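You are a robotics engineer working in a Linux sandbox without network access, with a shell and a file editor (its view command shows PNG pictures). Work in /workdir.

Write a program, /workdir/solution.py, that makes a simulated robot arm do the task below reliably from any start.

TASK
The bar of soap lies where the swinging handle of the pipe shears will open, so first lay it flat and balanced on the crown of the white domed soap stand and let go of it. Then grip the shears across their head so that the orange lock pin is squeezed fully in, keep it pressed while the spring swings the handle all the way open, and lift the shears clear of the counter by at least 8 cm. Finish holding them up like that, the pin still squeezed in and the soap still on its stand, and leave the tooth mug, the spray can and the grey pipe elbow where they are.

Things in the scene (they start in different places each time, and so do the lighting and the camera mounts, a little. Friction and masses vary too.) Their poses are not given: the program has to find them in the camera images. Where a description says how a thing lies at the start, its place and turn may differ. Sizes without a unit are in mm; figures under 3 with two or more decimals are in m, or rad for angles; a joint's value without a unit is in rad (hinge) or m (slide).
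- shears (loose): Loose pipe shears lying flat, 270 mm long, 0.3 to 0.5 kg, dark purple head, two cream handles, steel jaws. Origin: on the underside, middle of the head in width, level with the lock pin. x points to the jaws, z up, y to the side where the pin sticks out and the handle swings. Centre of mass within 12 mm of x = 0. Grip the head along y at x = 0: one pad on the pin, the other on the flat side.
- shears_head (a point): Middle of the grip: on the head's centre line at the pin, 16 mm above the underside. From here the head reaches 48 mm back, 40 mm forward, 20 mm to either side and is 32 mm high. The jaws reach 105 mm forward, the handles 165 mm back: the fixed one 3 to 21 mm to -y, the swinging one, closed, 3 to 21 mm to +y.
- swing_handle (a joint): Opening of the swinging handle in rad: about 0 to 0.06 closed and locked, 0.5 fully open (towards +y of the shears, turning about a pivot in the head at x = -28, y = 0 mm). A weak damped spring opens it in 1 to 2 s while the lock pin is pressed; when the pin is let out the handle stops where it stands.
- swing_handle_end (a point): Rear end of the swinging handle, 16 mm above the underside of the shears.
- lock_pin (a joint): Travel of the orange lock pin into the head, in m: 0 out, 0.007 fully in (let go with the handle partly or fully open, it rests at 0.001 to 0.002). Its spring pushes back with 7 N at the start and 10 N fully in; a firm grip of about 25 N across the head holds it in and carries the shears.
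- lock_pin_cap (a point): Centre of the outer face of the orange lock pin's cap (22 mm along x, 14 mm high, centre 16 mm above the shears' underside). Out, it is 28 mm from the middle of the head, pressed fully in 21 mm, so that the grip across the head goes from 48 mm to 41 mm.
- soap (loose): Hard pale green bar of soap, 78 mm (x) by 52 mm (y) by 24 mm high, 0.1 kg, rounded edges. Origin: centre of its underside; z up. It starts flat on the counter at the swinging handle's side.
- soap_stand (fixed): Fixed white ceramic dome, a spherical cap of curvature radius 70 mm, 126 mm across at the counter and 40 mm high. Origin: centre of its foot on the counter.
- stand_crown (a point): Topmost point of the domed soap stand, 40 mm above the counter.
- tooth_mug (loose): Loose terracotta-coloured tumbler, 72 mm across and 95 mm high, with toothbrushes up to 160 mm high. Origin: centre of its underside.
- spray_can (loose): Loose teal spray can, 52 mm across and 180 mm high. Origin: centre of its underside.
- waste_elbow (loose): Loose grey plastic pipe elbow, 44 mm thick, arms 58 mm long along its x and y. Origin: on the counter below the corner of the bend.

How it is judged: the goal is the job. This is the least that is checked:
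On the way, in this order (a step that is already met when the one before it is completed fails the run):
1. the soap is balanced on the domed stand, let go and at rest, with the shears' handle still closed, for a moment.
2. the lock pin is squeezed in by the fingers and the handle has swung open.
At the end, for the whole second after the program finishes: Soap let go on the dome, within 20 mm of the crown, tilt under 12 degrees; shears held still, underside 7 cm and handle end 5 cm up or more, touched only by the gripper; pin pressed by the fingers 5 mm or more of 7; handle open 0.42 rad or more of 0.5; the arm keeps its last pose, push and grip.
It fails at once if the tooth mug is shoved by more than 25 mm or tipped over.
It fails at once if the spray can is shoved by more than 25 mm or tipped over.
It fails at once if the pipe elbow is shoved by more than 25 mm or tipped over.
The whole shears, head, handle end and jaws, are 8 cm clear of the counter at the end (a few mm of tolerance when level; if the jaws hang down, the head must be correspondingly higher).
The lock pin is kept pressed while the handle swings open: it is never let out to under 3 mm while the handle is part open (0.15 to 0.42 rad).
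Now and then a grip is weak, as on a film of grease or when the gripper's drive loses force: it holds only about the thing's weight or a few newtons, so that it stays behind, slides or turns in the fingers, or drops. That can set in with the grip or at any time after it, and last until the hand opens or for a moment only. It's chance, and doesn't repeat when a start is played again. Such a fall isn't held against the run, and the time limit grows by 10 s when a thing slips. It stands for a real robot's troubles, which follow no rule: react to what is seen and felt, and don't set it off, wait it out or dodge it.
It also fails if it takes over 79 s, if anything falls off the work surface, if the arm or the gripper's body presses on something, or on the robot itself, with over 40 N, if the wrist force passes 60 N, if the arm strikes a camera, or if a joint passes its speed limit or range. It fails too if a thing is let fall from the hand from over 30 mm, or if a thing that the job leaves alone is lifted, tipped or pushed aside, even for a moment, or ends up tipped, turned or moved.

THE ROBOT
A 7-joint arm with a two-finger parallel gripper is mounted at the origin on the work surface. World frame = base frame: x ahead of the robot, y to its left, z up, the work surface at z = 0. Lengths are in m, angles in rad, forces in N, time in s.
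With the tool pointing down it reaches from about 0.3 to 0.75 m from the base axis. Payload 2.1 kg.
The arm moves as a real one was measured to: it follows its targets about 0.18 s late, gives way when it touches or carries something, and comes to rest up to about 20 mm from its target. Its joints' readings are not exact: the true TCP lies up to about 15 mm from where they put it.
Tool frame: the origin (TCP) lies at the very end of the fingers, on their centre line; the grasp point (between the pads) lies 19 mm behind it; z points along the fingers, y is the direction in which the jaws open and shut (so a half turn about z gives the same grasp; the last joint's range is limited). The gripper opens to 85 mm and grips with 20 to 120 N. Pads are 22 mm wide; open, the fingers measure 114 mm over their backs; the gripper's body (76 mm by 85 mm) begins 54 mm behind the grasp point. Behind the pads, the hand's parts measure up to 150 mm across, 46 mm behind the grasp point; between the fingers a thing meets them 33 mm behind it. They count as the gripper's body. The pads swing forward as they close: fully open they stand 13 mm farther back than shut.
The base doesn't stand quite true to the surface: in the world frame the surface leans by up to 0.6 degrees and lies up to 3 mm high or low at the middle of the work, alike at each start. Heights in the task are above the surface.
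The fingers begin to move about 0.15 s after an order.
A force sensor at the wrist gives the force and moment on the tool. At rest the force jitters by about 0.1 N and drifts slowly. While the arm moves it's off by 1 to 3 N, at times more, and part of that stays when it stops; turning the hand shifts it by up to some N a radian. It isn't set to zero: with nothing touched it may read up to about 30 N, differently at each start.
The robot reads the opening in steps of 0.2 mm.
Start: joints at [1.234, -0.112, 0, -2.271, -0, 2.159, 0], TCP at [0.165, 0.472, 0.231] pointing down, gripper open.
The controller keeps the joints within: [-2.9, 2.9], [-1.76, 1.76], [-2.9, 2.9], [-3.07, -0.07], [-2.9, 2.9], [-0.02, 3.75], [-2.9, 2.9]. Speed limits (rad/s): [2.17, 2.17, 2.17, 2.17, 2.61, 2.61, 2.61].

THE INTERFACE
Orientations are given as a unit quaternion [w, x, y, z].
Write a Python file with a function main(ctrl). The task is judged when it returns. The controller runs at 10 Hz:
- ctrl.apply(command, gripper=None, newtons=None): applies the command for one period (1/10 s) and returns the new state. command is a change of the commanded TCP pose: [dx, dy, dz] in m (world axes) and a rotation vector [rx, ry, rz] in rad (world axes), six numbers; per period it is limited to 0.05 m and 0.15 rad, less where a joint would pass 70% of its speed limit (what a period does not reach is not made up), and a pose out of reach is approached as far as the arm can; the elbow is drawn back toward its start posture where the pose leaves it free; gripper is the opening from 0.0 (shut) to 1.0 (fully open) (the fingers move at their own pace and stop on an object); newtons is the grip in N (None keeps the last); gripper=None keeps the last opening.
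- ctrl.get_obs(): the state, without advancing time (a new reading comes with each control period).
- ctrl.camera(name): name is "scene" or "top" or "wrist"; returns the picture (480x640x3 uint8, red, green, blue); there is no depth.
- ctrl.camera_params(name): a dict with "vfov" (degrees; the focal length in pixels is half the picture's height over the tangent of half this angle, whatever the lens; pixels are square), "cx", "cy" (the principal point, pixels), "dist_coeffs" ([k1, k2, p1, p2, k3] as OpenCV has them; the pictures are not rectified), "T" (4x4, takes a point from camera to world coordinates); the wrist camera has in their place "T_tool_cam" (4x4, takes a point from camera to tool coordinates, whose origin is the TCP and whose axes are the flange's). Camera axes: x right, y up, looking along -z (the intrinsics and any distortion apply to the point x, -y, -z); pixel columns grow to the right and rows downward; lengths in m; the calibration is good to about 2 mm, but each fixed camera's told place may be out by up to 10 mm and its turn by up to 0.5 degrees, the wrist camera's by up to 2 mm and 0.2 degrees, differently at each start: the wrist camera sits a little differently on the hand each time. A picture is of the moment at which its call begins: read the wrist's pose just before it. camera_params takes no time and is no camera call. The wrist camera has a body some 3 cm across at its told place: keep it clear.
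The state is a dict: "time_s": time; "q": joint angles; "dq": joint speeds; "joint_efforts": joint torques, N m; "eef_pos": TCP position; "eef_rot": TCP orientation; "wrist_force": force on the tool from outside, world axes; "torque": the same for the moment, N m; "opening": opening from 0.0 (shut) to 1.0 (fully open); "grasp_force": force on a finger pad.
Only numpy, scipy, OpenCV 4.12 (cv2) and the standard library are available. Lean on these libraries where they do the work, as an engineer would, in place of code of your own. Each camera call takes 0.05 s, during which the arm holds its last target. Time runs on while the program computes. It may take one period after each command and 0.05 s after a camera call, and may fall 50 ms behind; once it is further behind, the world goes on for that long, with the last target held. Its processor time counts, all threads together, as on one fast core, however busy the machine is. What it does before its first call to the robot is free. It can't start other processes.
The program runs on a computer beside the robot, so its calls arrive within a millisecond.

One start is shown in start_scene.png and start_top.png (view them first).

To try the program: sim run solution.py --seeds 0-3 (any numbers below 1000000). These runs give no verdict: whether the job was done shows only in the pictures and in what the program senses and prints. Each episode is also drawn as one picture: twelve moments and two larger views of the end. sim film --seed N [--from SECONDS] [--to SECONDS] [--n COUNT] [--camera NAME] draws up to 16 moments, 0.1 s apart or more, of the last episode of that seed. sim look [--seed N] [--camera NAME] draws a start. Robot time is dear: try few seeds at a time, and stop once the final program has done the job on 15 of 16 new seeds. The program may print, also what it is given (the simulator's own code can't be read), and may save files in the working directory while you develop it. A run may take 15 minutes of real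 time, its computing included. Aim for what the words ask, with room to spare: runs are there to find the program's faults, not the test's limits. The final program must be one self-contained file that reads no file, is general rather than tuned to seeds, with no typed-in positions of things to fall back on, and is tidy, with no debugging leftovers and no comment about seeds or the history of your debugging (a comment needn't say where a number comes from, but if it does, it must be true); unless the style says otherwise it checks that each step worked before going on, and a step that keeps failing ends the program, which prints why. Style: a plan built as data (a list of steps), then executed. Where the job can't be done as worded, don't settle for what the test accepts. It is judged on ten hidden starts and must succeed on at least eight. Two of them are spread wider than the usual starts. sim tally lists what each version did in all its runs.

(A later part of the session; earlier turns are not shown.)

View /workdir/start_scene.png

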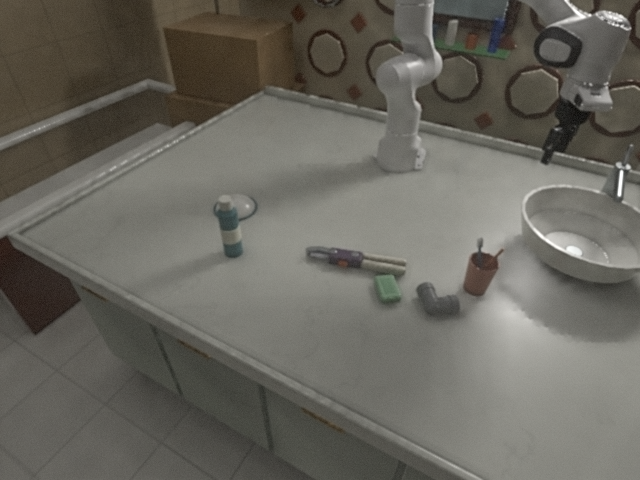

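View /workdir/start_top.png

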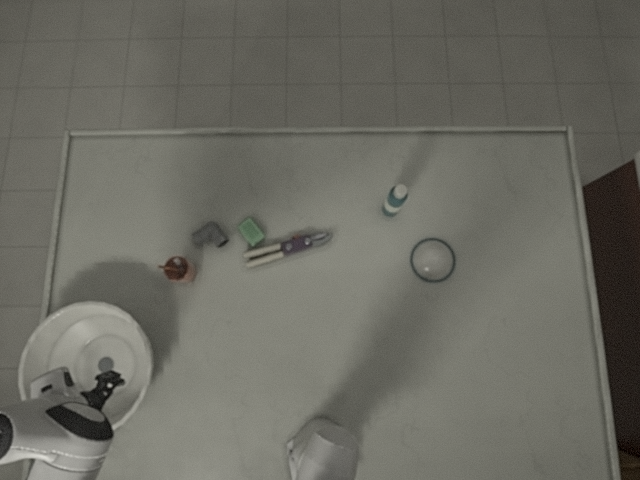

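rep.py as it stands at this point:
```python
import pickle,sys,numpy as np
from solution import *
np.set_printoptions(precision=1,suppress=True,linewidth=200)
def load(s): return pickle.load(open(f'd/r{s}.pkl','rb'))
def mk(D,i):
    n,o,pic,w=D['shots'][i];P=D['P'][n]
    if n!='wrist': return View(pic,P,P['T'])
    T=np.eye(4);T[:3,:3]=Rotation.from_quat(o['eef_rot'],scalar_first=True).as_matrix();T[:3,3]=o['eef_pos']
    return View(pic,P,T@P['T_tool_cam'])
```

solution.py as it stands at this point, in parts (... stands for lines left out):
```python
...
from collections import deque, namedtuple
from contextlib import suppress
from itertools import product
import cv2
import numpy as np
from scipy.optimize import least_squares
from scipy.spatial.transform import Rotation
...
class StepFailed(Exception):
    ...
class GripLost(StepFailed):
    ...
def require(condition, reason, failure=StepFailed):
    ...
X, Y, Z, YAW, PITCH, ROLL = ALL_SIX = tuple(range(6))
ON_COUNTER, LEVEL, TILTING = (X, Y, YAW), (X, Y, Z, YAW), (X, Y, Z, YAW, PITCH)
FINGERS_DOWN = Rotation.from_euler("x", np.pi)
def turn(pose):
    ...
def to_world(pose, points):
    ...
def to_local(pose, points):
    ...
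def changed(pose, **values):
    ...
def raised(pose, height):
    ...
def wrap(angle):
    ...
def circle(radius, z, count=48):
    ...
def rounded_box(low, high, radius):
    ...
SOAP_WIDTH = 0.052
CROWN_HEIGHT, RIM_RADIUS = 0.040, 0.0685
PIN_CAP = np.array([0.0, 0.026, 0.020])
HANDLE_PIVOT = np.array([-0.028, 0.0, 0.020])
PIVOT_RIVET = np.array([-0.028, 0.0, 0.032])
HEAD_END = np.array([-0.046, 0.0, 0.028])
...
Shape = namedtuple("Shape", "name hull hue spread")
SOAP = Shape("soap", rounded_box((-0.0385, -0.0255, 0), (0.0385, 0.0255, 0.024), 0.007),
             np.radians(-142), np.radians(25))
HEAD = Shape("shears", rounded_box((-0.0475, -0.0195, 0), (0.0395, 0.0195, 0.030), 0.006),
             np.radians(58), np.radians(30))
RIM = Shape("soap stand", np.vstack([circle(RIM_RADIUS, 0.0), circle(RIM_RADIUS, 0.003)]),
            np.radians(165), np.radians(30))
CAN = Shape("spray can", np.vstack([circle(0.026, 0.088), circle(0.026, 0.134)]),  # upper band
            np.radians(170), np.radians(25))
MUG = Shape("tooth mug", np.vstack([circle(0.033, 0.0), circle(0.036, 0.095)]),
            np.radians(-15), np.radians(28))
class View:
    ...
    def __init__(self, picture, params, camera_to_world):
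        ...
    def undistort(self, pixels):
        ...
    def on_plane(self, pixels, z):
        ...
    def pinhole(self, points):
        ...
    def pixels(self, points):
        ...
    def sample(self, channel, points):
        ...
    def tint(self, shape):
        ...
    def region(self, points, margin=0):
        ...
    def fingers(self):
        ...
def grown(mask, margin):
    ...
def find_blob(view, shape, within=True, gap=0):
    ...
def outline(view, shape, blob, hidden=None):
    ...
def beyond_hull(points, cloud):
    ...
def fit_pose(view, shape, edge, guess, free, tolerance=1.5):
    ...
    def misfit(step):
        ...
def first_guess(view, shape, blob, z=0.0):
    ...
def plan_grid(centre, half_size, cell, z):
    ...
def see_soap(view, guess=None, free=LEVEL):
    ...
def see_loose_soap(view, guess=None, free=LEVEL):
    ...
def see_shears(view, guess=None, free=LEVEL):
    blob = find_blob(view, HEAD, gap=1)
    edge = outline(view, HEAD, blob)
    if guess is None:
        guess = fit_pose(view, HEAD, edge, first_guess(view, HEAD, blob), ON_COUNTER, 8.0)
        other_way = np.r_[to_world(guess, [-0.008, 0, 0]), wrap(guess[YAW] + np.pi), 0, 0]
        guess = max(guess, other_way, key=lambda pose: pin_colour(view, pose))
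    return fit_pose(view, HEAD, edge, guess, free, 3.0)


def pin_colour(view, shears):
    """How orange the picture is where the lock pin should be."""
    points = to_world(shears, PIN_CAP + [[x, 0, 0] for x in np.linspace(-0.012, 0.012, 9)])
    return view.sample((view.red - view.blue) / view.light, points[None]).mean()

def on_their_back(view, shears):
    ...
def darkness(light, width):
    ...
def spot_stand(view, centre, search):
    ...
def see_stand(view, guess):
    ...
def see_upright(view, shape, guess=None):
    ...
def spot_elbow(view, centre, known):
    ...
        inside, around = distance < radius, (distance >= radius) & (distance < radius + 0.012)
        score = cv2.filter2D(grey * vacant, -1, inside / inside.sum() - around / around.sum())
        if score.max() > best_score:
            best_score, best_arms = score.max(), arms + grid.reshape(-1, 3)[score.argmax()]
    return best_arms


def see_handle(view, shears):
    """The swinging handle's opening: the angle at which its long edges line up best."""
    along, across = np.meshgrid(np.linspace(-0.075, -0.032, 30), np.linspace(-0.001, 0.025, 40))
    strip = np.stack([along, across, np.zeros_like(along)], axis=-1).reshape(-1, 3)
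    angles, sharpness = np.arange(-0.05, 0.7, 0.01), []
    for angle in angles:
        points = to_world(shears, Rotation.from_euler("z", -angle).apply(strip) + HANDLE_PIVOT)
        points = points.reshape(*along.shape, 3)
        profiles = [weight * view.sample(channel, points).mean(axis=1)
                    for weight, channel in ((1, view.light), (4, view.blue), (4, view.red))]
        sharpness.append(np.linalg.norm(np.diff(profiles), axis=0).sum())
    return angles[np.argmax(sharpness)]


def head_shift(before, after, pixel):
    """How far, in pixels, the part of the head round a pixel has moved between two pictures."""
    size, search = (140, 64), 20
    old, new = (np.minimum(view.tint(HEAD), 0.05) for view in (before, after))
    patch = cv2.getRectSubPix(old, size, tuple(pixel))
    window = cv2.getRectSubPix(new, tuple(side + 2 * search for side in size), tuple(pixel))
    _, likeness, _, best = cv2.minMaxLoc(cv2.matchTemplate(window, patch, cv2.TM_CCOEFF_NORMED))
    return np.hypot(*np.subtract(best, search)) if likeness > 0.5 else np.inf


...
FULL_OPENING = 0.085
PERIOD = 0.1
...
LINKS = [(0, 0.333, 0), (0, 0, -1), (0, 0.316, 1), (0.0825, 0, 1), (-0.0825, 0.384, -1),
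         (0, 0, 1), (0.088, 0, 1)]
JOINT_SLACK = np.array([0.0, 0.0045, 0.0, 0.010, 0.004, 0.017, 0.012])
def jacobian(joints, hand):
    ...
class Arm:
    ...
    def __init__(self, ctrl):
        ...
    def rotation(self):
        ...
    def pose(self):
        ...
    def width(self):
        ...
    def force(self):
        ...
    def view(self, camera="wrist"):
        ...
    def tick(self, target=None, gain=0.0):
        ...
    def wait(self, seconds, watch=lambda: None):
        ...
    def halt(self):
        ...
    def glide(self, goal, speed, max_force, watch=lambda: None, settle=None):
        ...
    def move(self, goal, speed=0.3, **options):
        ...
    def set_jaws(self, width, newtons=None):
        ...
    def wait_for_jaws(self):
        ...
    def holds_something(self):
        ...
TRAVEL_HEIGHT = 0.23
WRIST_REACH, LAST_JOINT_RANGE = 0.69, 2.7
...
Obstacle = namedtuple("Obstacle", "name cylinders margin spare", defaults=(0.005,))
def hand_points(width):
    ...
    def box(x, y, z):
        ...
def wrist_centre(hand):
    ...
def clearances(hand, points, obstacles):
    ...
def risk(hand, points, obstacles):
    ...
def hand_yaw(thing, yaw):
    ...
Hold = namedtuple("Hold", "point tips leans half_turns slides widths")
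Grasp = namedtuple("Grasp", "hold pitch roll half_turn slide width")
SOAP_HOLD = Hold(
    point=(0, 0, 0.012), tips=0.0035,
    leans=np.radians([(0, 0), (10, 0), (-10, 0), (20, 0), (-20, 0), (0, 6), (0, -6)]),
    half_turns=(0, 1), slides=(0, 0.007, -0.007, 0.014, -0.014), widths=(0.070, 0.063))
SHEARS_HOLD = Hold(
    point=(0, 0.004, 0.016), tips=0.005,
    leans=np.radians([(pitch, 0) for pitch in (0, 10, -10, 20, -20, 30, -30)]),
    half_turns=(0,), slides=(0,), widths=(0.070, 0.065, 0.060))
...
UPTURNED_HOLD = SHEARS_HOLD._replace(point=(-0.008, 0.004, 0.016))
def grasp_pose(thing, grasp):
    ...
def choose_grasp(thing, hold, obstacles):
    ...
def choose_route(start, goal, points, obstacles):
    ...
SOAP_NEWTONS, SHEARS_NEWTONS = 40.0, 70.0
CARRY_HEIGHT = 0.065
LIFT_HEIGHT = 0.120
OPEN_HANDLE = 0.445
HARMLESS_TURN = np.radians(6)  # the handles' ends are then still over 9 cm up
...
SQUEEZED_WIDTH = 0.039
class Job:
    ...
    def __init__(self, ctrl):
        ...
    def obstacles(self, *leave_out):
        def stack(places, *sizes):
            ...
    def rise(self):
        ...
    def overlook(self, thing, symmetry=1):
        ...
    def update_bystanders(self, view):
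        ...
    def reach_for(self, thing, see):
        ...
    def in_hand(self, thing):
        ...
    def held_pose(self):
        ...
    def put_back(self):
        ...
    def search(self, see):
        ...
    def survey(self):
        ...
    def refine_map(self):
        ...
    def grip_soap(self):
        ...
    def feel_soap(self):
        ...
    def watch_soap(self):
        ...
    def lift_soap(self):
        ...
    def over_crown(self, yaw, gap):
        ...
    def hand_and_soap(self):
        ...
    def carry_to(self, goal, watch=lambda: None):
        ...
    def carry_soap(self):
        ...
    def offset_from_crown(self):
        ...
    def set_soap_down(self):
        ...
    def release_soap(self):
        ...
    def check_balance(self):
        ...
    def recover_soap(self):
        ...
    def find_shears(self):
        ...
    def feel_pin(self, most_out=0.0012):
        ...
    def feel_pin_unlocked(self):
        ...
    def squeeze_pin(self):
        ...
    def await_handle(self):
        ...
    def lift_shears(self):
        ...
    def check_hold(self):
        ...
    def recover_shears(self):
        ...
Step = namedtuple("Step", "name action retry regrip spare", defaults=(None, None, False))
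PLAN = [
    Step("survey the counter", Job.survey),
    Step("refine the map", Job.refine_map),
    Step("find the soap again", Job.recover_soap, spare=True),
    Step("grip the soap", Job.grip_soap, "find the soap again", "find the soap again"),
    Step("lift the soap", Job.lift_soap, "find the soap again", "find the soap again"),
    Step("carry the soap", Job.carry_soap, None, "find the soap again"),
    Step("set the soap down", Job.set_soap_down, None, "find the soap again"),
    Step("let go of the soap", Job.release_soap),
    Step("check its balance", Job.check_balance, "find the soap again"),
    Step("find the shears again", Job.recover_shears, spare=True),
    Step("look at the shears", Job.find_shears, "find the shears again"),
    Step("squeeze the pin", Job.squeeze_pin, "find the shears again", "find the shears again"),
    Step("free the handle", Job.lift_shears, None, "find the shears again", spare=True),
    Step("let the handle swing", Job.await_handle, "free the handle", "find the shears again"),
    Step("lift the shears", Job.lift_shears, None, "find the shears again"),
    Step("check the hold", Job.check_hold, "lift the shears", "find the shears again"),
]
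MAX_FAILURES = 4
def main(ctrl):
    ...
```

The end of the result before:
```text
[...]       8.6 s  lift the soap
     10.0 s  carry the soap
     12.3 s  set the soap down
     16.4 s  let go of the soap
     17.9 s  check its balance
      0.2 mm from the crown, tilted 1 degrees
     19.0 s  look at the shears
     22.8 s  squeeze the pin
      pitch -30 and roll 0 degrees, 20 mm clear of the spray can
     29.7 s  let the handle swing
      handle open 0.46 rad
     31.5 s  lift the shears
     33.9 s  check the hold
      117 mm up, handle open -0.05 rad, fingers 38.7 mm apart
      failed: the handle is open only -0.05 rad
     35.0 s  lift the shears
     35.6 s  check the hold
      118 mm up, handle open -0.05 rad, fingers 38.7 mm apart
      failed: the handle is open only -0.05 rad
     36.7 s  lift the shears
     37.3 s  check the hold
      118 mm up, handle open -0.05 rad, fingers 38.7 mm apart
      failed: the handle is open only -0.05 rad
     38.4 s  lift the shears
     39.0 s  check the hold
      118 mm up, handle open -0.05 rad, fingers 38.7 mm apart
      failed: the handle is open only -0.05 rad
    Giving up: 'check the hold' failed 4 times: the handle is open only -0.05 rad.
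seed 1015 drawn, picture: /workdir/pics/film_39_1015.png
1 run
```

```bash
cd /workdir && cat > h1.py <<'E'
from rep import *
import solution as S
def held_frames(seed):
    D=load(seed);out=[];held=None
    for i,(n,o,pic,w) in enumerate(D['shots']):
        if n!='wrist': continue
        v=mk(D,i)
        R=Rotation.from_quat(o['eef_rot'],scalar_first=True)
        hand=np.r_[o['eef_pos'],(R*FINGERS_DOWN.inv()).as_euler('ZYX')]
        def inh(t):
            up=(turn(hand).inv()*turn(t)).apply([0,0,1]);return np.r_[to_local(hand,t[:3]),0,np.arctan2(up[0],up[2]),0]
        def hp(): return np.r_[to_world(hand,held[:3]),hand[3],hand[4]+held[4],hand[5]]
        if w=='overlook':
            try: sh=see_shears(v)
            except StepFailed: pass
        if w=='reach_for':
            try: sh=see_shears(v,sh)
            except StepFailed: pass
        if w=='squeeze_pin':
            held=inh(sh);held[1]=0;h0=held.copy()
            try: held=inh(see_shears(v,hp()))
            except StepFailed as e: print('nofit',e)
            if VERB: print(seed,'held',h0[:3]*1000,held[:3]*1000,np.degrees(held[4]))
        if w in('squeeze_pin','await_handle','check_hold'): out.append((i,w,o,v,pic,hp()))
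    return out
VERB=__name__=='__main__'
if VERB:
  for s in (0,19,2,3,5,61,7,70,1015):
    print(s,[round(float(see_handle(v,p)),2) for i,w,o,v,pic,p in held_frames(s)])
  F=held_frames(1015);ims=[]
  for k in (3,5,7,8):
    i,w,o,v,pic,p=F[k];im=np.clip(pic[:,:,::-1]*1.3,0,255).astype(np.uint8).copy()
    for q in v.pixels(to_world(p,HEAD.hull)): cv2.circle(im,tuple(int(x) for x in q),1,(0,255,0),-1)
    for a,c in ((.5,(0,0,255)),):
      for y in (.003,.021):
        pts=np.array([[x,y,0] for x in np.linspace(-.032,-.075,10)])
        for q in v.pixels(to_world(p,Rotation.from_euler('z',-a).apply(pts)+HANDLE_PIVOT)): cv2.circle(im,tuple(int(x) for x in q),2,c,-1)
    ims.append(im)
  cv2.imwrite('m.png',np.vstack([np.hstack(ims[:2]),np.hstack(ims[2:])]))
E
python3 h1.py
```

View /workdir/m.png

```text
0 held [-0.2  0.  -0.1] [-1.4  0.4  2.1] -0.16219784913591975
0 [0.12, 0.27, 0.41, 0.48, 0.48, 0.48, 0.49, 0.49, 0.49]
19 held [-8.7  0.  -6.6] [-8.9 -1.1 -5.3] 30.228763732502202
19 held [-7.7  0.  -6.3] [-11.3  -1.   -3.1] 29.893656761566188
19 [0.14, 0.25, 0.33, 0.46, 0.49, 0.51, 0.46, 0.46, 0.46, 0.51, 0.51]
2 held [-0.7  0.  -4.8] [-0.4 -0.2 -3.2] -0.02215329220474131
2 held [ 8.9  0.  -3.5] [ 2.   0.3 -0.9] -0.15053202859882803
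2 [0.11, 0.24, 0.34, 0.43, 0.48, 0.48, 0.45, 0.5, 0.5, 0.5, 0.5]
3 held [-0.9  0.  -4.7] [-0.4 -0.7 -5.3] 0.20943606188698086
3 held [-0.2  0.  -4.2] [ 0.3 -0.7 -4.4] -0.00643421556510216
3 [0.11, 0.32, 0.42, 0.48, 0.48, 0.49, 0.49]
5 held [ 0.1  0.  -4.7] [-1.  -0.3 -4.2] -0.06042860864501001
5 [0.12, 0.25, 0.35, 0.45, 0.49, 0.5, 0.5]
61 held [-0.7  0.  -4.9] [-0.9 -1.6 -3.4] 0.12863608146656502
61 [0.11, 0.24, 0.36, 0.45, 0.48, 0.49, 0.49]
7 held [11.   0.  -5.5] [10.1 -1.6 -8.4] -30.06920946196695
7 [0.15, 0.27, 0.37, 0.47, 0.5, 0.5, 0.5]
70 held [-2.7  0.  -4.7] [-1.7 -2.3 -3.9] 0.35885410494709225
70 [0.12, 0.24, 0.34, 0.44, 0.49, 0.49, 0.49, 0.49]
1015 held [-9.7  0.  -6.3] [-9.2  1.8 -5.2] 30.319408761244443
1015 [0.11, 0.19, 0.23, 0.3, 0.46, 0.46, -0.05, -0.05, -0.05, -0.05, -0.05, -0.05, -0.05, -0.05]
1015 held [-9.7  0.  -6.3] [-9.2  1.8 -5.2] 30.319408761244443
```

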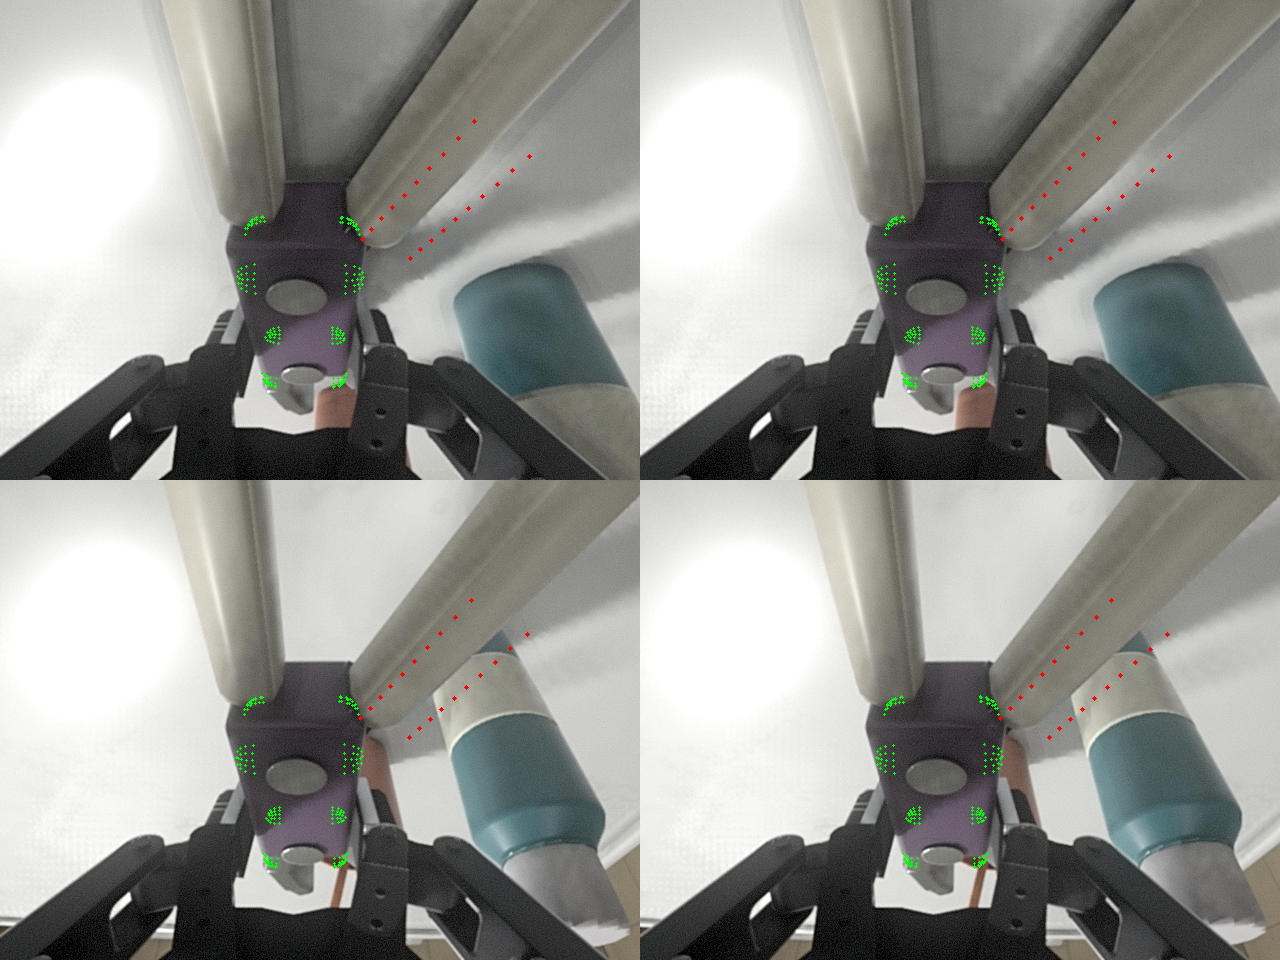

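```bash
cd /workdir && cat > h2.py <<'E'
from rep import *
ims=[]
for s in (1015,19,7,0):
    D=load(s);sh=None;n0=0
    for i,(n,o,pic,w) in enumerate(D['shots']):
        if n!='wrist' or w not in('overlook','reach_for','squeeze_pin') or o['time_s']<18: continue
        v=mk(D,i)
        try:
            sh=see_shears(v,None if w=='overlook' else sh)
        except StepFailed as e: print(e);continue
        print(s,w,round(o['time_s'],1),sh[:3]*1000,np.degrees(sh[3]).round(1))
        if w!='overlook' and n0<2 and (s!=7 or o['time_s']>45):
            n0+=1
            blob=find_blob(v,HEAD,gap=1);e=outline(v,HEAD,blob)
            im=np.clip(pic[:,:,::-1]*1.5,0,255).astype(np.uint8).copy()
            for q in e: cv2.circle(im,tuple(int(x) for x in q),1,(0,0,255),-1)
            for q in v.pixels(to_world(sh,HEAD.hull)): cv2.circle(im,tuple(int(x) for x in q),1,(0,255,0),-1)
            t=np.clip(v.tint(HEAD)/np.maximum(v.light,.05)*700,0,255).astype(np.uint8)
            t=np.dstack([t,t,t]);t[blob,0]=255
            ims.append(np.vstack([im[100:440,190:400],t[100:440,190:400]]))
cv2.imwrite('m.png',np.hstack(ims))
E
python3 h2.py
```

View /workdir/m.png

```text
1015 overlook 22.8 [575.9 -60.3   9.3] -93.1
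1015 reach_for 25.8 [576.3 -66.   11.5] -92.8
1015 squeeze_pin 29.7 [585.2 -66.3  12.7] -93.4
19 overlook 22.9 [605.9 -82.8   9.1] -109.1
19 reach_for 26.0 [606.2 -80.1  12. ] -108.8
19 squeeze_pin 28.4 [611.5 -81.1  13.1] -109.5
19 overlook 39.2 [607.3 -82.4   9.2] -109.5
19 reach_for 42.7 [608.4 -76.6  12.4] -109.1
19 reach_for 44.2 [608.2 -77.3  12.8] -109.1
19 squeeze_pin 46.6 [614.2 -74.5  13.9] -110.0
7 reach_for 20.4 [623.5 -19.2   6.1] -100.0
7 overlook 28.8 [621.8 -24.4   7.1] -100.6
7 reach_for 31.3 [617.8 -28.6   3.1] -100.5
7 overlook 52.3 [616.8 -23.6   7.5] -100.2
7 reach_for 55.2 [614.  -19.3   9.4] -100.4
7 squeeze_pin 60.6 [618.9 -17.9   7.3] -100.6
0 overlook 21.9 [ 552.1 -121.1   11.1] -128.0
0 reach_for 24.4 [ 551.6 -117.2    9.5] -127.7
0 squeeze_pin 26.5 [ 561.1 -123.1   11.7] -126.9
```

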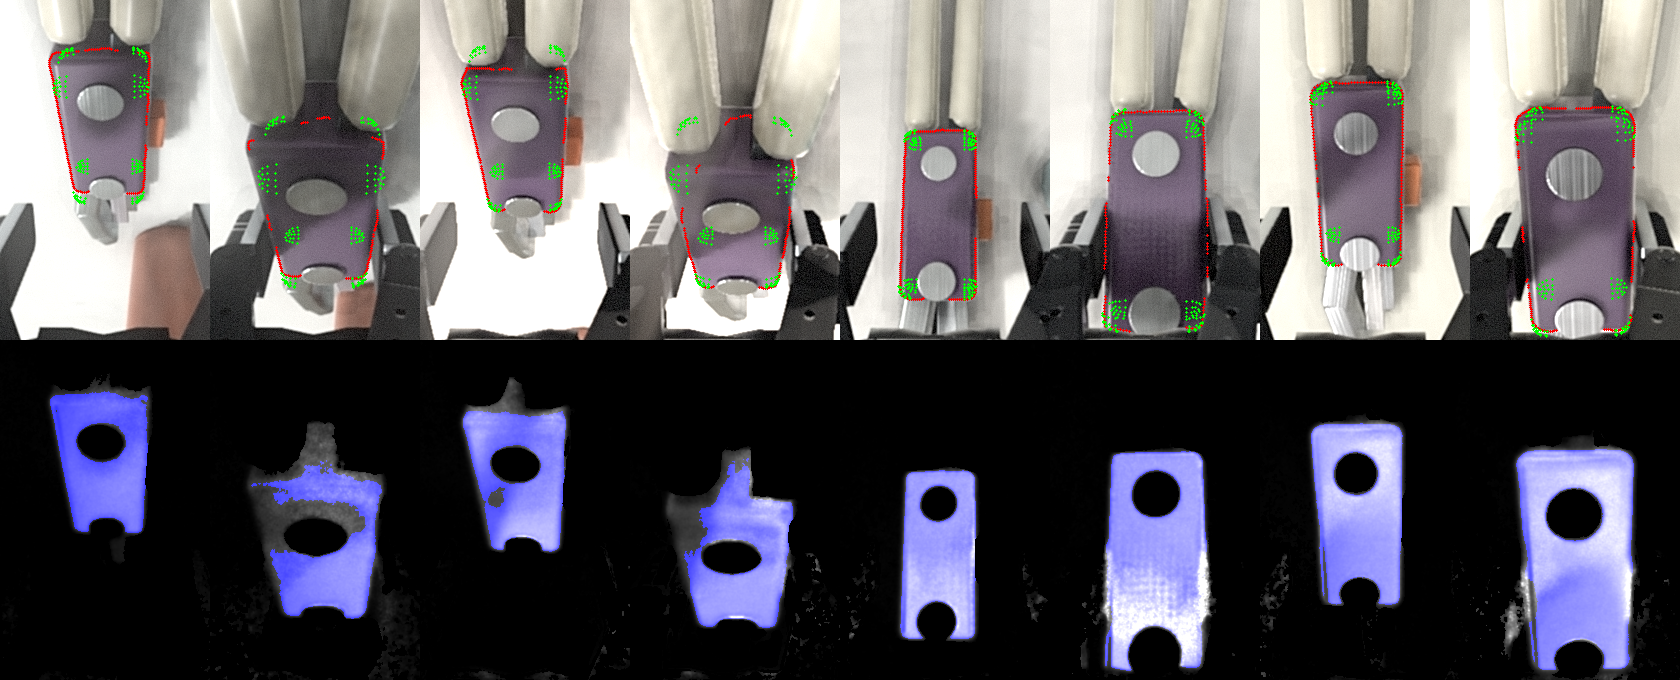

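```bash
cd /workdir && python3 - <<'E'
s=open('solution.py').read()
old="""        guess = max(guess, other_way, key=lambda pose: pin_colour(view, pose))
    return fit_pose(view, HEAD, edge, guess, free, 3.0)
"""
new="""        guess = max(guess, other_way, key=lambda pose: pin_colour(view, pose))
    else:
        camera = to_local(guess, view.origin) - HEAD_END
        if -camera[X] > 0.4 * camera[Z]:  # seen from behind, the handles hide the rear outline
            along = to_local(guess, view.on_plane(edge, guess[Z] + HEAD_END[Z]))[:, X]
            edge = edge[along > HEAD_END[X] + 0.012]
            require(len(edge) >= 20, "too little of the outline of the shears can be seen")
    return fit_pose(view, HEAD, edge, guess, free, 3.0)
"""
assert old in s
open('solution.py','w').write(s.replace(old,new))
E
python3 h2.py; cp m.png m2.png; python3 h1.py
```

View /workdir/m2.png

View /workdir/m.png

```text
1015 overlook 22.8 [575.9 -60.3   9.3] -93.1
1015 reach_for 25.8 [576.8 -56.5  11.4] -92.7
1015 squeeze_pin 29.7 [585.8 -55.2  12.9] -93.1
19 overlook 22.9 [605.9 -82.8   9.1] -109.1
19 reach_for 26.0 [605.7 -81.4  11.5] -108.8
19 squeeze_pin 28.4 [611.5 -81.3  13.1] -109.9
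19 overlook 39.2 [607.3 -82.4   9.2] -109.5
19 reach_for 42.7 [607.1 -80.3  11.8] -109.2
19 reach_for 44.2 [607.1 -80.3  11.7] -109.2
19 squeeze_pin 46.6 [612.8 -78.3  13.4] -110.3
7 reach_for 20.4 [623.5 -19.2   6.1] -100.0
7 overlook 28.8 [621.8 -24.4   7.1] -100.6
7 reach_for 31.3 [617.8 -28.6   3.1] -100.5
7 overlook 52.3 [616.8 -23.6   7.5] -100.2
7 reach_for 55.2 [614.  -19.3   9.4] -100.4
7 squeeze_pin 60.6 [618.9 -17.9   7.3] -100.6
0 overlook 21.9 [ 552.1 -121.1   11.1] -128.0
0 reach_for 24.4 [ 551.6 -117.2    9.5] -127.7
0 squeeze_pin 26.5 [ 561.1 -123.1   11.7] -126.9
0 held [-0.2  0.  -0.1] [-1.4  0.4  2.1] -0.16219784913591975
0 [0.12, 0.27, 0.41, 0.48, 0.48, 0.48, 0.49, 0.49, 0.49]
19 held [-7.8  0.  -7.6] [-8.7 -1.  -5.4] 30.224600597325495
19 held [-5.5  0.  -8.9] [-7.9 -1.1 -5.6] 29.890872542093007
19 [0.14, 0.25, 0.33, 0.47, 0.49, 0.49, 0.5, 0.5, 0.5, 0.52, 0.52]
2 held [-0.7  0.  -4.8] [-0.4 -0.2 -3.2] -0.02215329220474131
2 held [ 8.9  0.  -3.5] [ 2.   0.3 -0.9] -0.15053202859882803
2 [0.11, 0.24, 0.34, 0.43, 0.48, 0.48, 0.45, 0.5, 0.5, 0.5, 0.5]
3 held [-0.9  0.  -4.7] [-0.4 -0.7 -5.3] 0.20943606188698086
3 held [-0.2  0.  -4.2] [ 0.3 -0.7 -4.4] -0.00643421556510216
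3 [0.11, 0.32, 0.42, 0.48, 0.48, 0.49, 0.49]
5 held [ 0.1  0.  -4.7] [-1.  -0.3 -4.2] -0.06042860864501001
5 [0.12, 0.25, 0.35, 0.45, 0.49, 0.5, 0.5]
61 held [-0.7  0.  -4.9] [-0.9 -1.6 -3.4] 0.12863608146656502
61 [0.11, 0.24, 0.36, 0.45, 0.48, 0.49, 0.49]
7 held [11.   0.  -5.5] [10.1 -1.6 -8.4] -30.06920946196695
7 [0.15, 0.27, 0.37, 0.47, 0.5, 0.5, 0.5]
70 held [-2.7  0.  -4.7] [-1.7 -2.3 -3.9] 0.35885410494709225
70 [0.12, 0.24, 0.34, 0.44, 0.49, 0.49, 0.49, 0.49]
1015 held [-18.    0.   -1.5] [-19.    1.9   0.8] 30.32172955960275
1015 [0.12, 0.23, 0.31, 0.38, 0.4, 0.41, 0.41, 0.41, 0.41, 0.41, 0.41, 0.41, 0.41, 0.41]
1015 held [-18.    0.   -1.5] [-19.    1.9   0.8] 30.32172955960275
```

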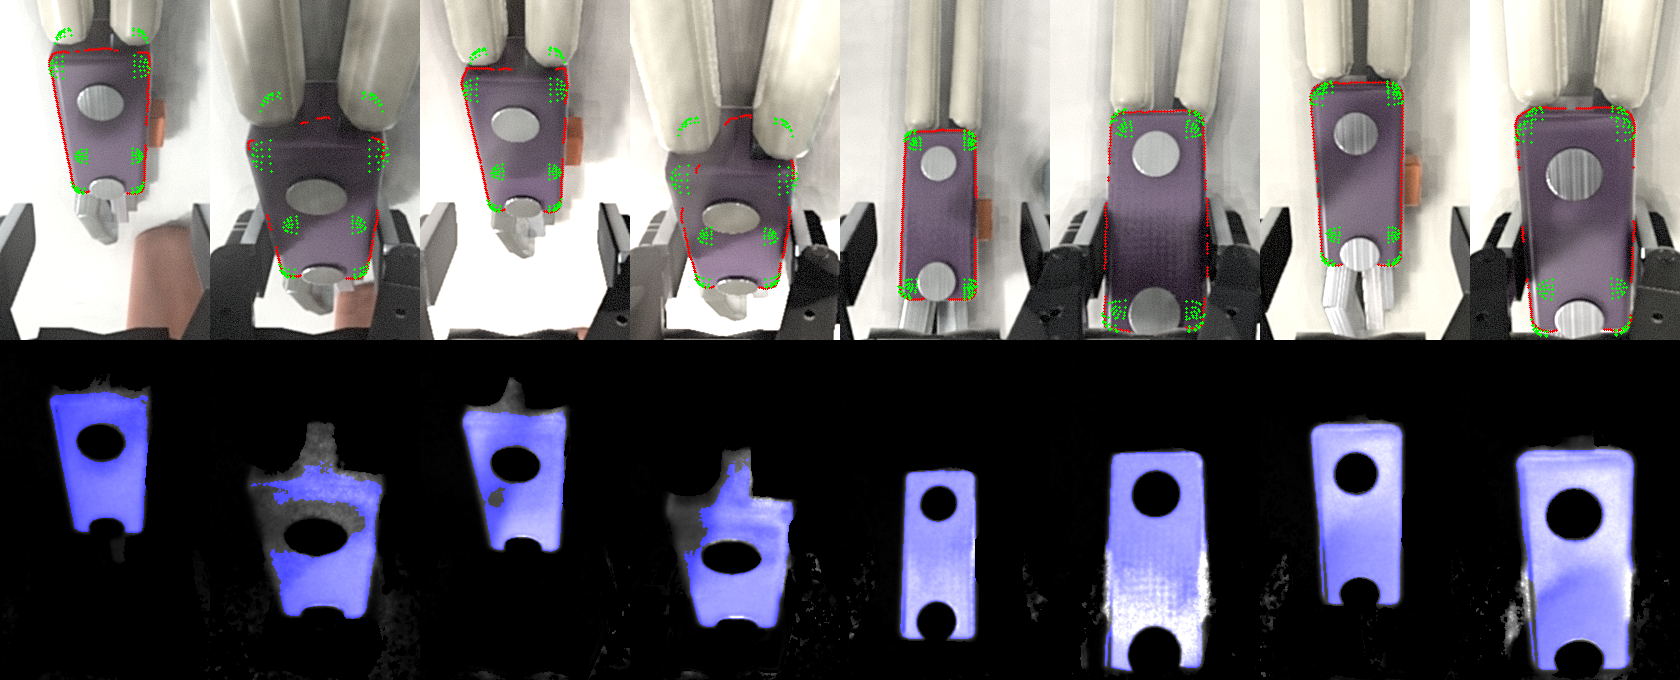

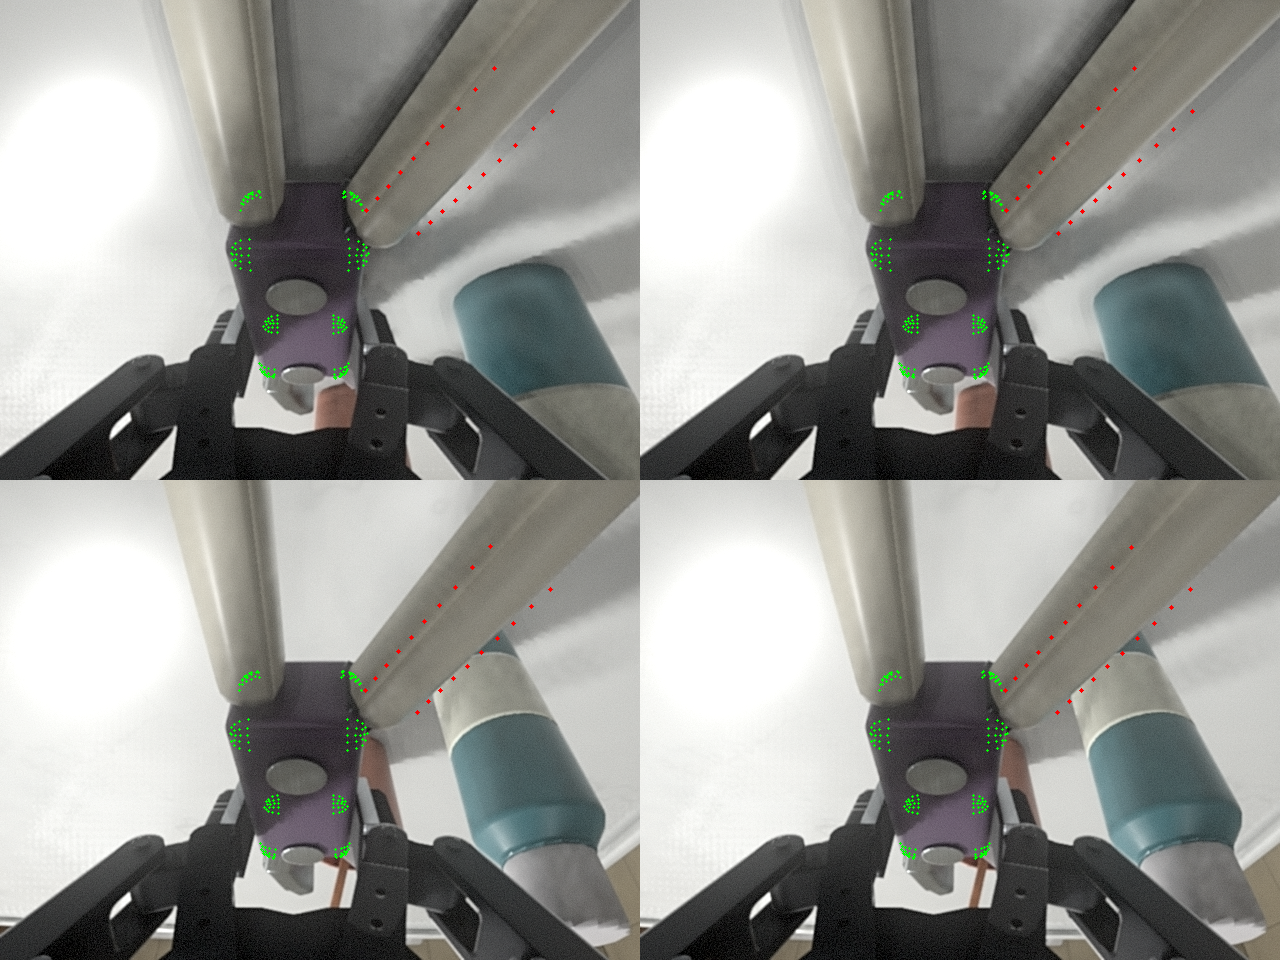

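```bash
cd /workdir && cat > h3.py <<'E'
from h1 import *
def curve(view, shears, lo, hi, p, x0=-0.075, x1=-0.032, n=None):
    along, across = np.meshgrid(np.linspace(x0, x1, 30), np.arange(lo, hi, 0.0005))
    strip = np.stack([along, across, np.zeros_like(along)], axis=-1).reshape(-1, 3)
    angles, sh = np.arange(-0.05, 0.7, 0.01), []
    for angle in angles:
        points = to_world(shears, Rotation.from_euler("z", -angle).apply(strip) + HANDLE_PIVOT).reshape(*along.shape, 3)
        pr = [w * view.sample(c, points).mean(axis=1) for w, c in ((1, view.light), (4, view.blue), (4, view.red))]
        sh.append((np.linalg.norm(np.diff(pr), axis=0)**p).sum())
    return angles,np.array(sh)
FF={s:held_frames(s) for s in (0,19,2,3,5,61,7,70,1015)}
for lo,hi,p,x0 in ((-.001,.025,2,-.075),(-.008,.03,2,-.075),(-.008,.03,2,-.09),(-.012,.034,2,-.075)):
    print(lo,hi,p,x0)
    for s,F in FF.items():
        r=[]
        for i,w,o,v,pic,ps in F[:10]:
            a,c=curve(v,ps,lo,hi,p,x0);k=c.argmax();far=np.abs(a-a[k])>.12
            r.append('%.2f(%.1f)'%(a[k],c[far].max()/c[k]))
        print('  ',s,*r)
# plan view of the handles
ims=[]
for s,k in ((1015,5),(1015,8),(19,4),(5,5),(7,5)):
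    i,w,o,v,pic,ps=FF[s][k]
    xs,ys=np.meshgrid(np.arange(-.13,0,.00033),np.arange(-.04,.07,.00033),indexing='ij')
    P=to_world(ps,np.c_[xs.ravel(),ys.ravel(),np.full(xs.size,.02)]).reshape(*xs.shape,3)
    im=v.sample(np.ascontiguousarray(pic[:,:,::-1]),P)
    for a in (0,.5):
      for y in (.003,.021):
        sg=1 if a else -1
        q=Rotation.from_euler('z',-a).apply([[-.02,sg*y,0],[-.1,sg*y,0]])+HANDLE_PIVOT
        cv2.line(im,*[(int((t[1]+.04)/.00033),int((t[0]+.13)/.00033)) for t in q],(0,0,255),1)
    ims.append(im)
cv2.imwrite('m.png',np.hstack(ims))
E
python3 h3.py
```

View /workdir/m.png

```text
-0.001 0.025 2 -0.075
   0 0.12(0.2) 0.28(0.3) 0.41(0.2) 0.49(0.3) 0.49(0.3) 0.49(0.3) 0.49(0.3) 0.49(0.2) 0.49(0.2)
   19 0.14(0.4) 0.25(0.3) 0.33(0.4) 0.40(0.8) 0.43(0.9) 0.51(0.8) 0.44(0.8) 0.44(0.8) 0.44(0.9) 0.52(0.8)
   2 0.11(0.4) 0.24(0.2) 0.35(0.2) 0.45(0.2) 0.50(0.2) 0.50(0.2) 0.45(0.2) 0.51(0.2) 0.51(0.2) 0.50(0.2)
   3 0.11(0.4) 0.34(0.2) 0.44(0.3) 0.49(0.2) 0.49(0.2) 0.49(0.2) 0.49(0.2)
   5 0.12(0.3) 0.25(0.2) 0.36(0.3) 0.46(0.3) 0.50(0.2) 0.50(0.3) 0.50(0.3)
   61 0.11(0.3) 0.24(0.4) 0.35(0.4) 0.44(0.5) 0.49(0.4) 0.50(0.7) 0.50(0.6)
   7 0.15(0.3) 0.27(0.3) 0.38(0.3) 0.47(0.3) 0.50(0.3) 0.50(0.4) 0.50(0.4)
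   70 0.11(0.3) 0.24(0.3) 0.35(0.3) 0.45(0.3) 0.49(0.4) 0.49(0.4) 0.49(0.4) 0.49(0.4)
   1015 0.12(0.3) 0.23(0.3) 0.31(0.4) 0.39(0.4) 0.42(0.5) 0.42(0.5) -0.05(0.6) -0.05(0.6) -0.05(0.6) -0.05(0.6)
-0.008 0.03 2 -0.075
   0 0.12(0.5) 0.28(0.4) 0.41(0.4) 0.49(0.4) 0.49(0.4) 0.49(0.4) 0.49(0.4) 0.49(0.6) 0.49(0.6)
   19 0.13(0.6) 0.27(0.5) 0.37(0.4) 0.47(0.5) 0.50(0.6) 0.50(0.8) 0.50(0.5) 0.50(0.5) 0.50(0.5) 0.52(0.7)
   2 0.11(0.5) 0.24(0.2) 0.35(0.2) 0.45(0.3) 0.50(0.3) 0.50(0.3) 0.44(0.2) 0.51(0.2) 0.51(0.2) 0.50(0.2)
   3 0.11(0.5) 0.34(0.3) 0.44(0.4) 0.49(0.4) 0.49(0.4) 0.49(0.6) 0.49(0.6)
   5 0.12(0.4) 0.25(0.2) 0.36(0.3) 0.46(0.3) 0.50(0.3) 0.50(0.4) 0.50(0.4)
   61 0.11(0.5) 0.24(0.4) 0.35(0.7) 0.45(0.9) 0.49(0.8) -0.01(0.9) -0.01(0.9)
   7 0.14(0.6) 0.27(0.3) 0.38(0.3) 0.47(0.4) 0.50(0.4) 0.50(0.6) 0.50(0.6)
   70 0.11(0.5) 0.24(0.4) 0.35(0.5) 0.45(0.6) 0.49(0.6) 0.49(0.6) 0.49(0.7) 0.49(0.7)
   1015 0.12(0.7) 0.24(0.7) 0.35(0.8) 0.44(0.6) 0.48(0.6) 0.48(0.6) -0.01(0.8) -0.01(0.8) -0.01(0.8) -0.01(0.8)
-0.008 0.03 2 -0.09
   0 0.12(0.5) 0.28(0.4) 0.41(0.4) 0.49(0.5) 0.49(0.4) 0.49(0.4) 0.49(0.4) 0.49(0.8) 0.49(0.8)
   19 0.14(0.5) 0.27(0.5) 0.38(0.5) 0.47(0.6) 0.50(0.6) 0.50(0.7) 0.50(0.6) 0.50(0.6) 0.50(0.6) 0.51(0.7)
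   2 0.11(0.4) 0.24(0.2) 0.35(0.2) 0.45(0.3) 0.50(0.3) 0.50(0.3) 0.44(0.2) 0.50(0.2) 0.50(0.2) 0.50(0.2)
   3 0.11(0.4) 0.34(0.3) 0.44(0.3) 0.49(0.4) 0.49(0.4) 0.49(0.6) 0.49(0.6)
   5 0.11(0.4) 0.25(0.2) 0.36(0.3) 0.46(0.4) 0.50(0.4) 0.50(0.4) 0.50(0.4)
   61 0.11(0.5) 0.24(0.5) 0.35(0.8) 0.45(0.9) 0.49(0.9) -0.01(0.8) -0.01(0.7)
   7 0.14(0.5) 0.27(0.3) 0.38(0.3) 0.47(0.3) 0.50(0.3) 0.50(0.8) 0.50(0.7)
   70 0.11(0.4) 0.24(0.4) 0.35(0.5) 0.45(0.6) 0.49(0.7) 0.49(0.7) 0.49(0.7) 0.49(0.7)
   1015 0.11(0.9) 0.24(0.8) 0.35(0.7) 0.44(0.5) 0.47(0.5) 0.47(0.5) 0.00(0.8) 0.00(0.8) -0.01(0.7) 0.00(0.7)
-0.012 0.034 2 -0.075
   0 0.12(0.5) 0.28(0.5) 0.41(0.5) 0.49(0.4) 0.49(0.4) 0.49(0.4) 0.49(0.4) 0.49(0.7) 0.49(0.7)
   19 0.13(0.6) 0.27(0.5) 0.38(0.4) 0.47(0.5) 0.50(0.5) 0.52(0.7) 0.50(0.5) 0.50(0.5) 0.50(0.5) 0.52(0.7)
   2 0.11(0.5) 0.24(0.2) 0.35(0.2) 0.45(0.3) 0.50(0.3) 0.50(0.3) 0.44(0.3) 0.51(0.3) 0.51(0.3) 0.50(0.3)
   3 0.11(0.5) 0.34(0.3) 0.44(0.4) 0.49(0.4) 0.49(0.4) 0.49(0.6) 0.49(0.6)
   5 0.12(0.4) 0.25(0.3) 0.36(0.3) 0.46(0.3) 0.50(0.4) 0.50(0.5) 0.50(0.5)
   61 0.11(0.5) 0.24(0.5) 0.35(0.8) 0.45(0.9) 0.49(0.9) -0.01(0.9) -0.01(0.8)
   7 0.14(0.6) 0.27(0.4) 0.38(0.3) 0.47(0.4) 0.50(0.4) 0.50(0.6) 0.50(0.6)
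   70 0.11(0.5) 0.24(0.4) 0.35(0.5) 0.45(0.6) 0.49(0.7) 0.49(0.7) 0.49(0.7) 0.49(0.7)
   1015 0.11(0.7) 0.24(0.8) 0.35(0.8) 0.44(0.6) 0.49(0.6) 0.49(0.6) -0.01(0.8) -0.01(0.8) -0.01(0.7) -0.01(0.7)
```

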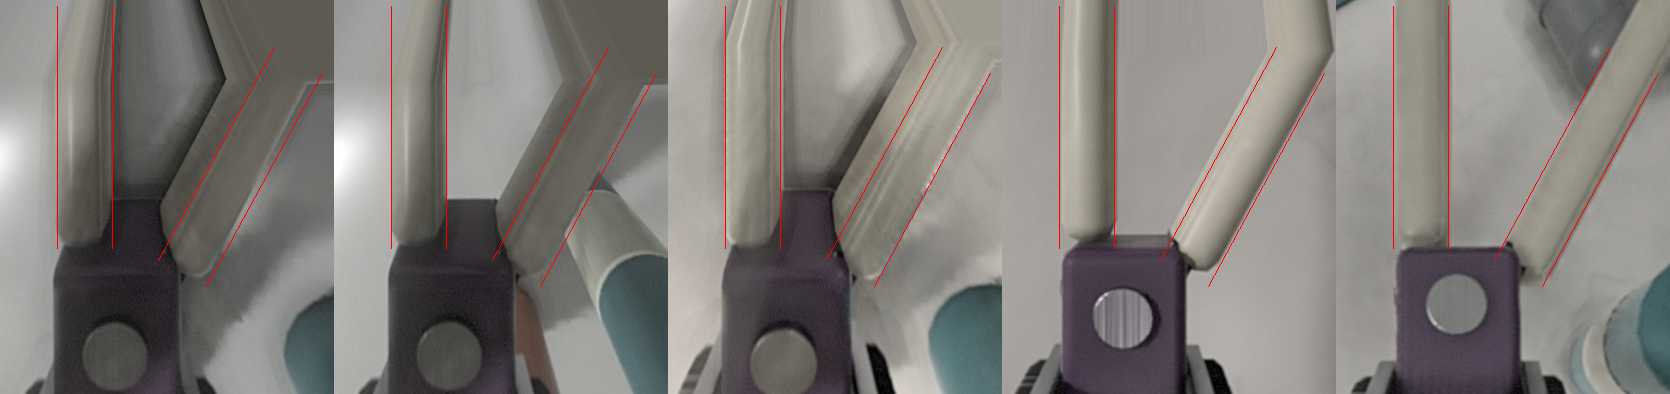

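```bash
cd /workdir && python3 - <<'E'
s=open('solution.py').read()
a=s.index('def see_handle(');b=s.index('def head_shift(')
new='''def see_handle(view, shears):
    """The swinging handle's opening: the angle at which its long edges line up best."""
    along, across = np.meshgrid(np.linspace(-0.075, -0.032, 30), np.linspace(-0.014, 0.032, 80))
    strip = np.stack([along, across, np.zeros_like(along)], axis=-1).reshape(-1, 3)
    angles, sharpness = np.arange(-0.05, 0.7, 0.01), []
    for angle in angles:
        local = Rotation.from_euler("z", -angle).apply(strip) + HANDLE_PIVOT
        off_fixed_handle = local[:, Y].reshape(along.shape)[:-1] > 0.002
        points = to_world(shears, local).reshape(*along.shape, 3)
        edges = np.diff([weight * view.sample(channel, points) for weight, channel
                         in ((1, view.light), (4, view.blue), (4, view.red))], axis=1)
        sharpness.append(np.sum((edges * off_fixed_handle).mean(axis=2) ** 2))
    return angles[np.argmax(sharpness)]


'''
open('solution.py','w').write(s[:a]+new+s[b:])
E
cat > h4.py <<'E'
from h1 import *
import inspect,solution,time
src=inspect.getsource(solution.see_handle).replace('return angles[np.argmax(sharpness)]','return angles,np.array(sharpness)').replace('def see_handle','def curve')
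exec(src)
rng=np.random.default_rng(0)
for s in (0,19,2,3,5,61,7,70,1015):
    F=held_frames(s);r=[];worst=[]
    for i,w,o,v,pic,ps in F[:11]:
        t=time.process_time();a,c=curve(v,ps);t=time.process_time()-t;k=c.argmax();far=np.abs(a-a[k])>.12
        r.append('%.2f(%.1f)'%(a[k],c[far].max()/c[k]))
        if a[k]>.46:
            for _ in range(6):
                q=ps.copy();q[:3]=to_world(ps,rng.uniform(-1,1,3)*[.008,.003,.003]);worst.append(see_handle(v,q))
    print(s,*r,'| perturbed',min(worst).round(2),max(worst).round(2),'t',round(t,3))
# closed handles
for s in (0,19,5,61,7,70,1015):
    D=load(s)
    for i,(n,o,pic,w) in enumerate(D['shots']):
        if w=='overlook' and 15<o['time_s']<30: sh=see_shears(mk(D,i))
        if w=='reach_for' and 22<o['time_s']<33:
            v=mk(D,i)
            try: print(s,'closed',round(see_handle(v,see_shears(v,sh)),2))
            except Exception as e: print(e)
E
python3 h4.py
```

```text
0 0.12(0.2) 0.28(0.3) 0.41(0.2) 0.49(0.3) 0.49(0.3) 0.49(0.3) 0.49(0.3) 0.49(0.3) 0.49(0.3) | perturbed 0.49 0.49 t 0.02
19 0.13(0.3) 0.27(0.3) 0.38(0.3) 0.47(0.3) 0.50(0.4) 0.51(0.6) 0.50(0.4) 0.50(0.3) 0.50(0.4) 0.52(0.6) 0.52(0.6) | perturbed 0.46 0.53 t 0.021
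2 0.11(0.2) 0.24(0.2) 0.35(0.2) 0.45(0.2) 0.50(0.2) 0.50(0.2) 0.44(0.2) 0.51(0.2) 0.51(0.2) 0.51(0.2) 0.51(0.2) | perturbed 0.5 0.51 t 0.02
3 0.11(0.3) 0.34(0.3) 0.44(0.3) 0.49(0.3) 0.49(0.3) 0.49(0.3) 0.49(0.3) | perturbed 0.49 0.49 t 0.02
5 0.12(0.3) 0.25(0.3) 0.36(0.3) 0.46(0.3) 0.50(0.3) 0.50(0.2) 0.50(0.2) | perturbed 0.46 0.5 t 0.02
61 0.11(0.3) 0.24(0.4) 0.35(0.5) 0.45(0.4) 0.49(0.4) 0.50(0.3) 0.50(0.3) | perturbed 0.49 0.5 t 0.021
7 0.15(0.4) 0.27(0.4) 0.38(0.4) 0.48(0.4) 0.51(0.4) 0.50(0.3) 0.50(0.3) | perturbed 0.47 0.5 t 0.021
70 0.11(0.3) 0.24(0.3) 0.35(0.4) 0.45(0.4) 0.49(0.4) 0.50(0.4) 0.49(0.3) 0.49(0.3) | perturbed 0.49 0.5 t 0.021
1015 0.11(0.3) 0.24(0.4) 0.35(0.3) 0.44(0.3) 0.48(0.3) 0.48(0.3) 0.49(0.5) 0.50(0.5) 0.49(0.5) 0.49(0.5) 0.49(0.5) | perturbed 0.48 0.5 t 0.021
0 closed 0.04
19 closed 0.04
5 closed 0.05
61 closed 0.04
7 closed 0.05
70 closed 0.04
1015 closed 0.05
```

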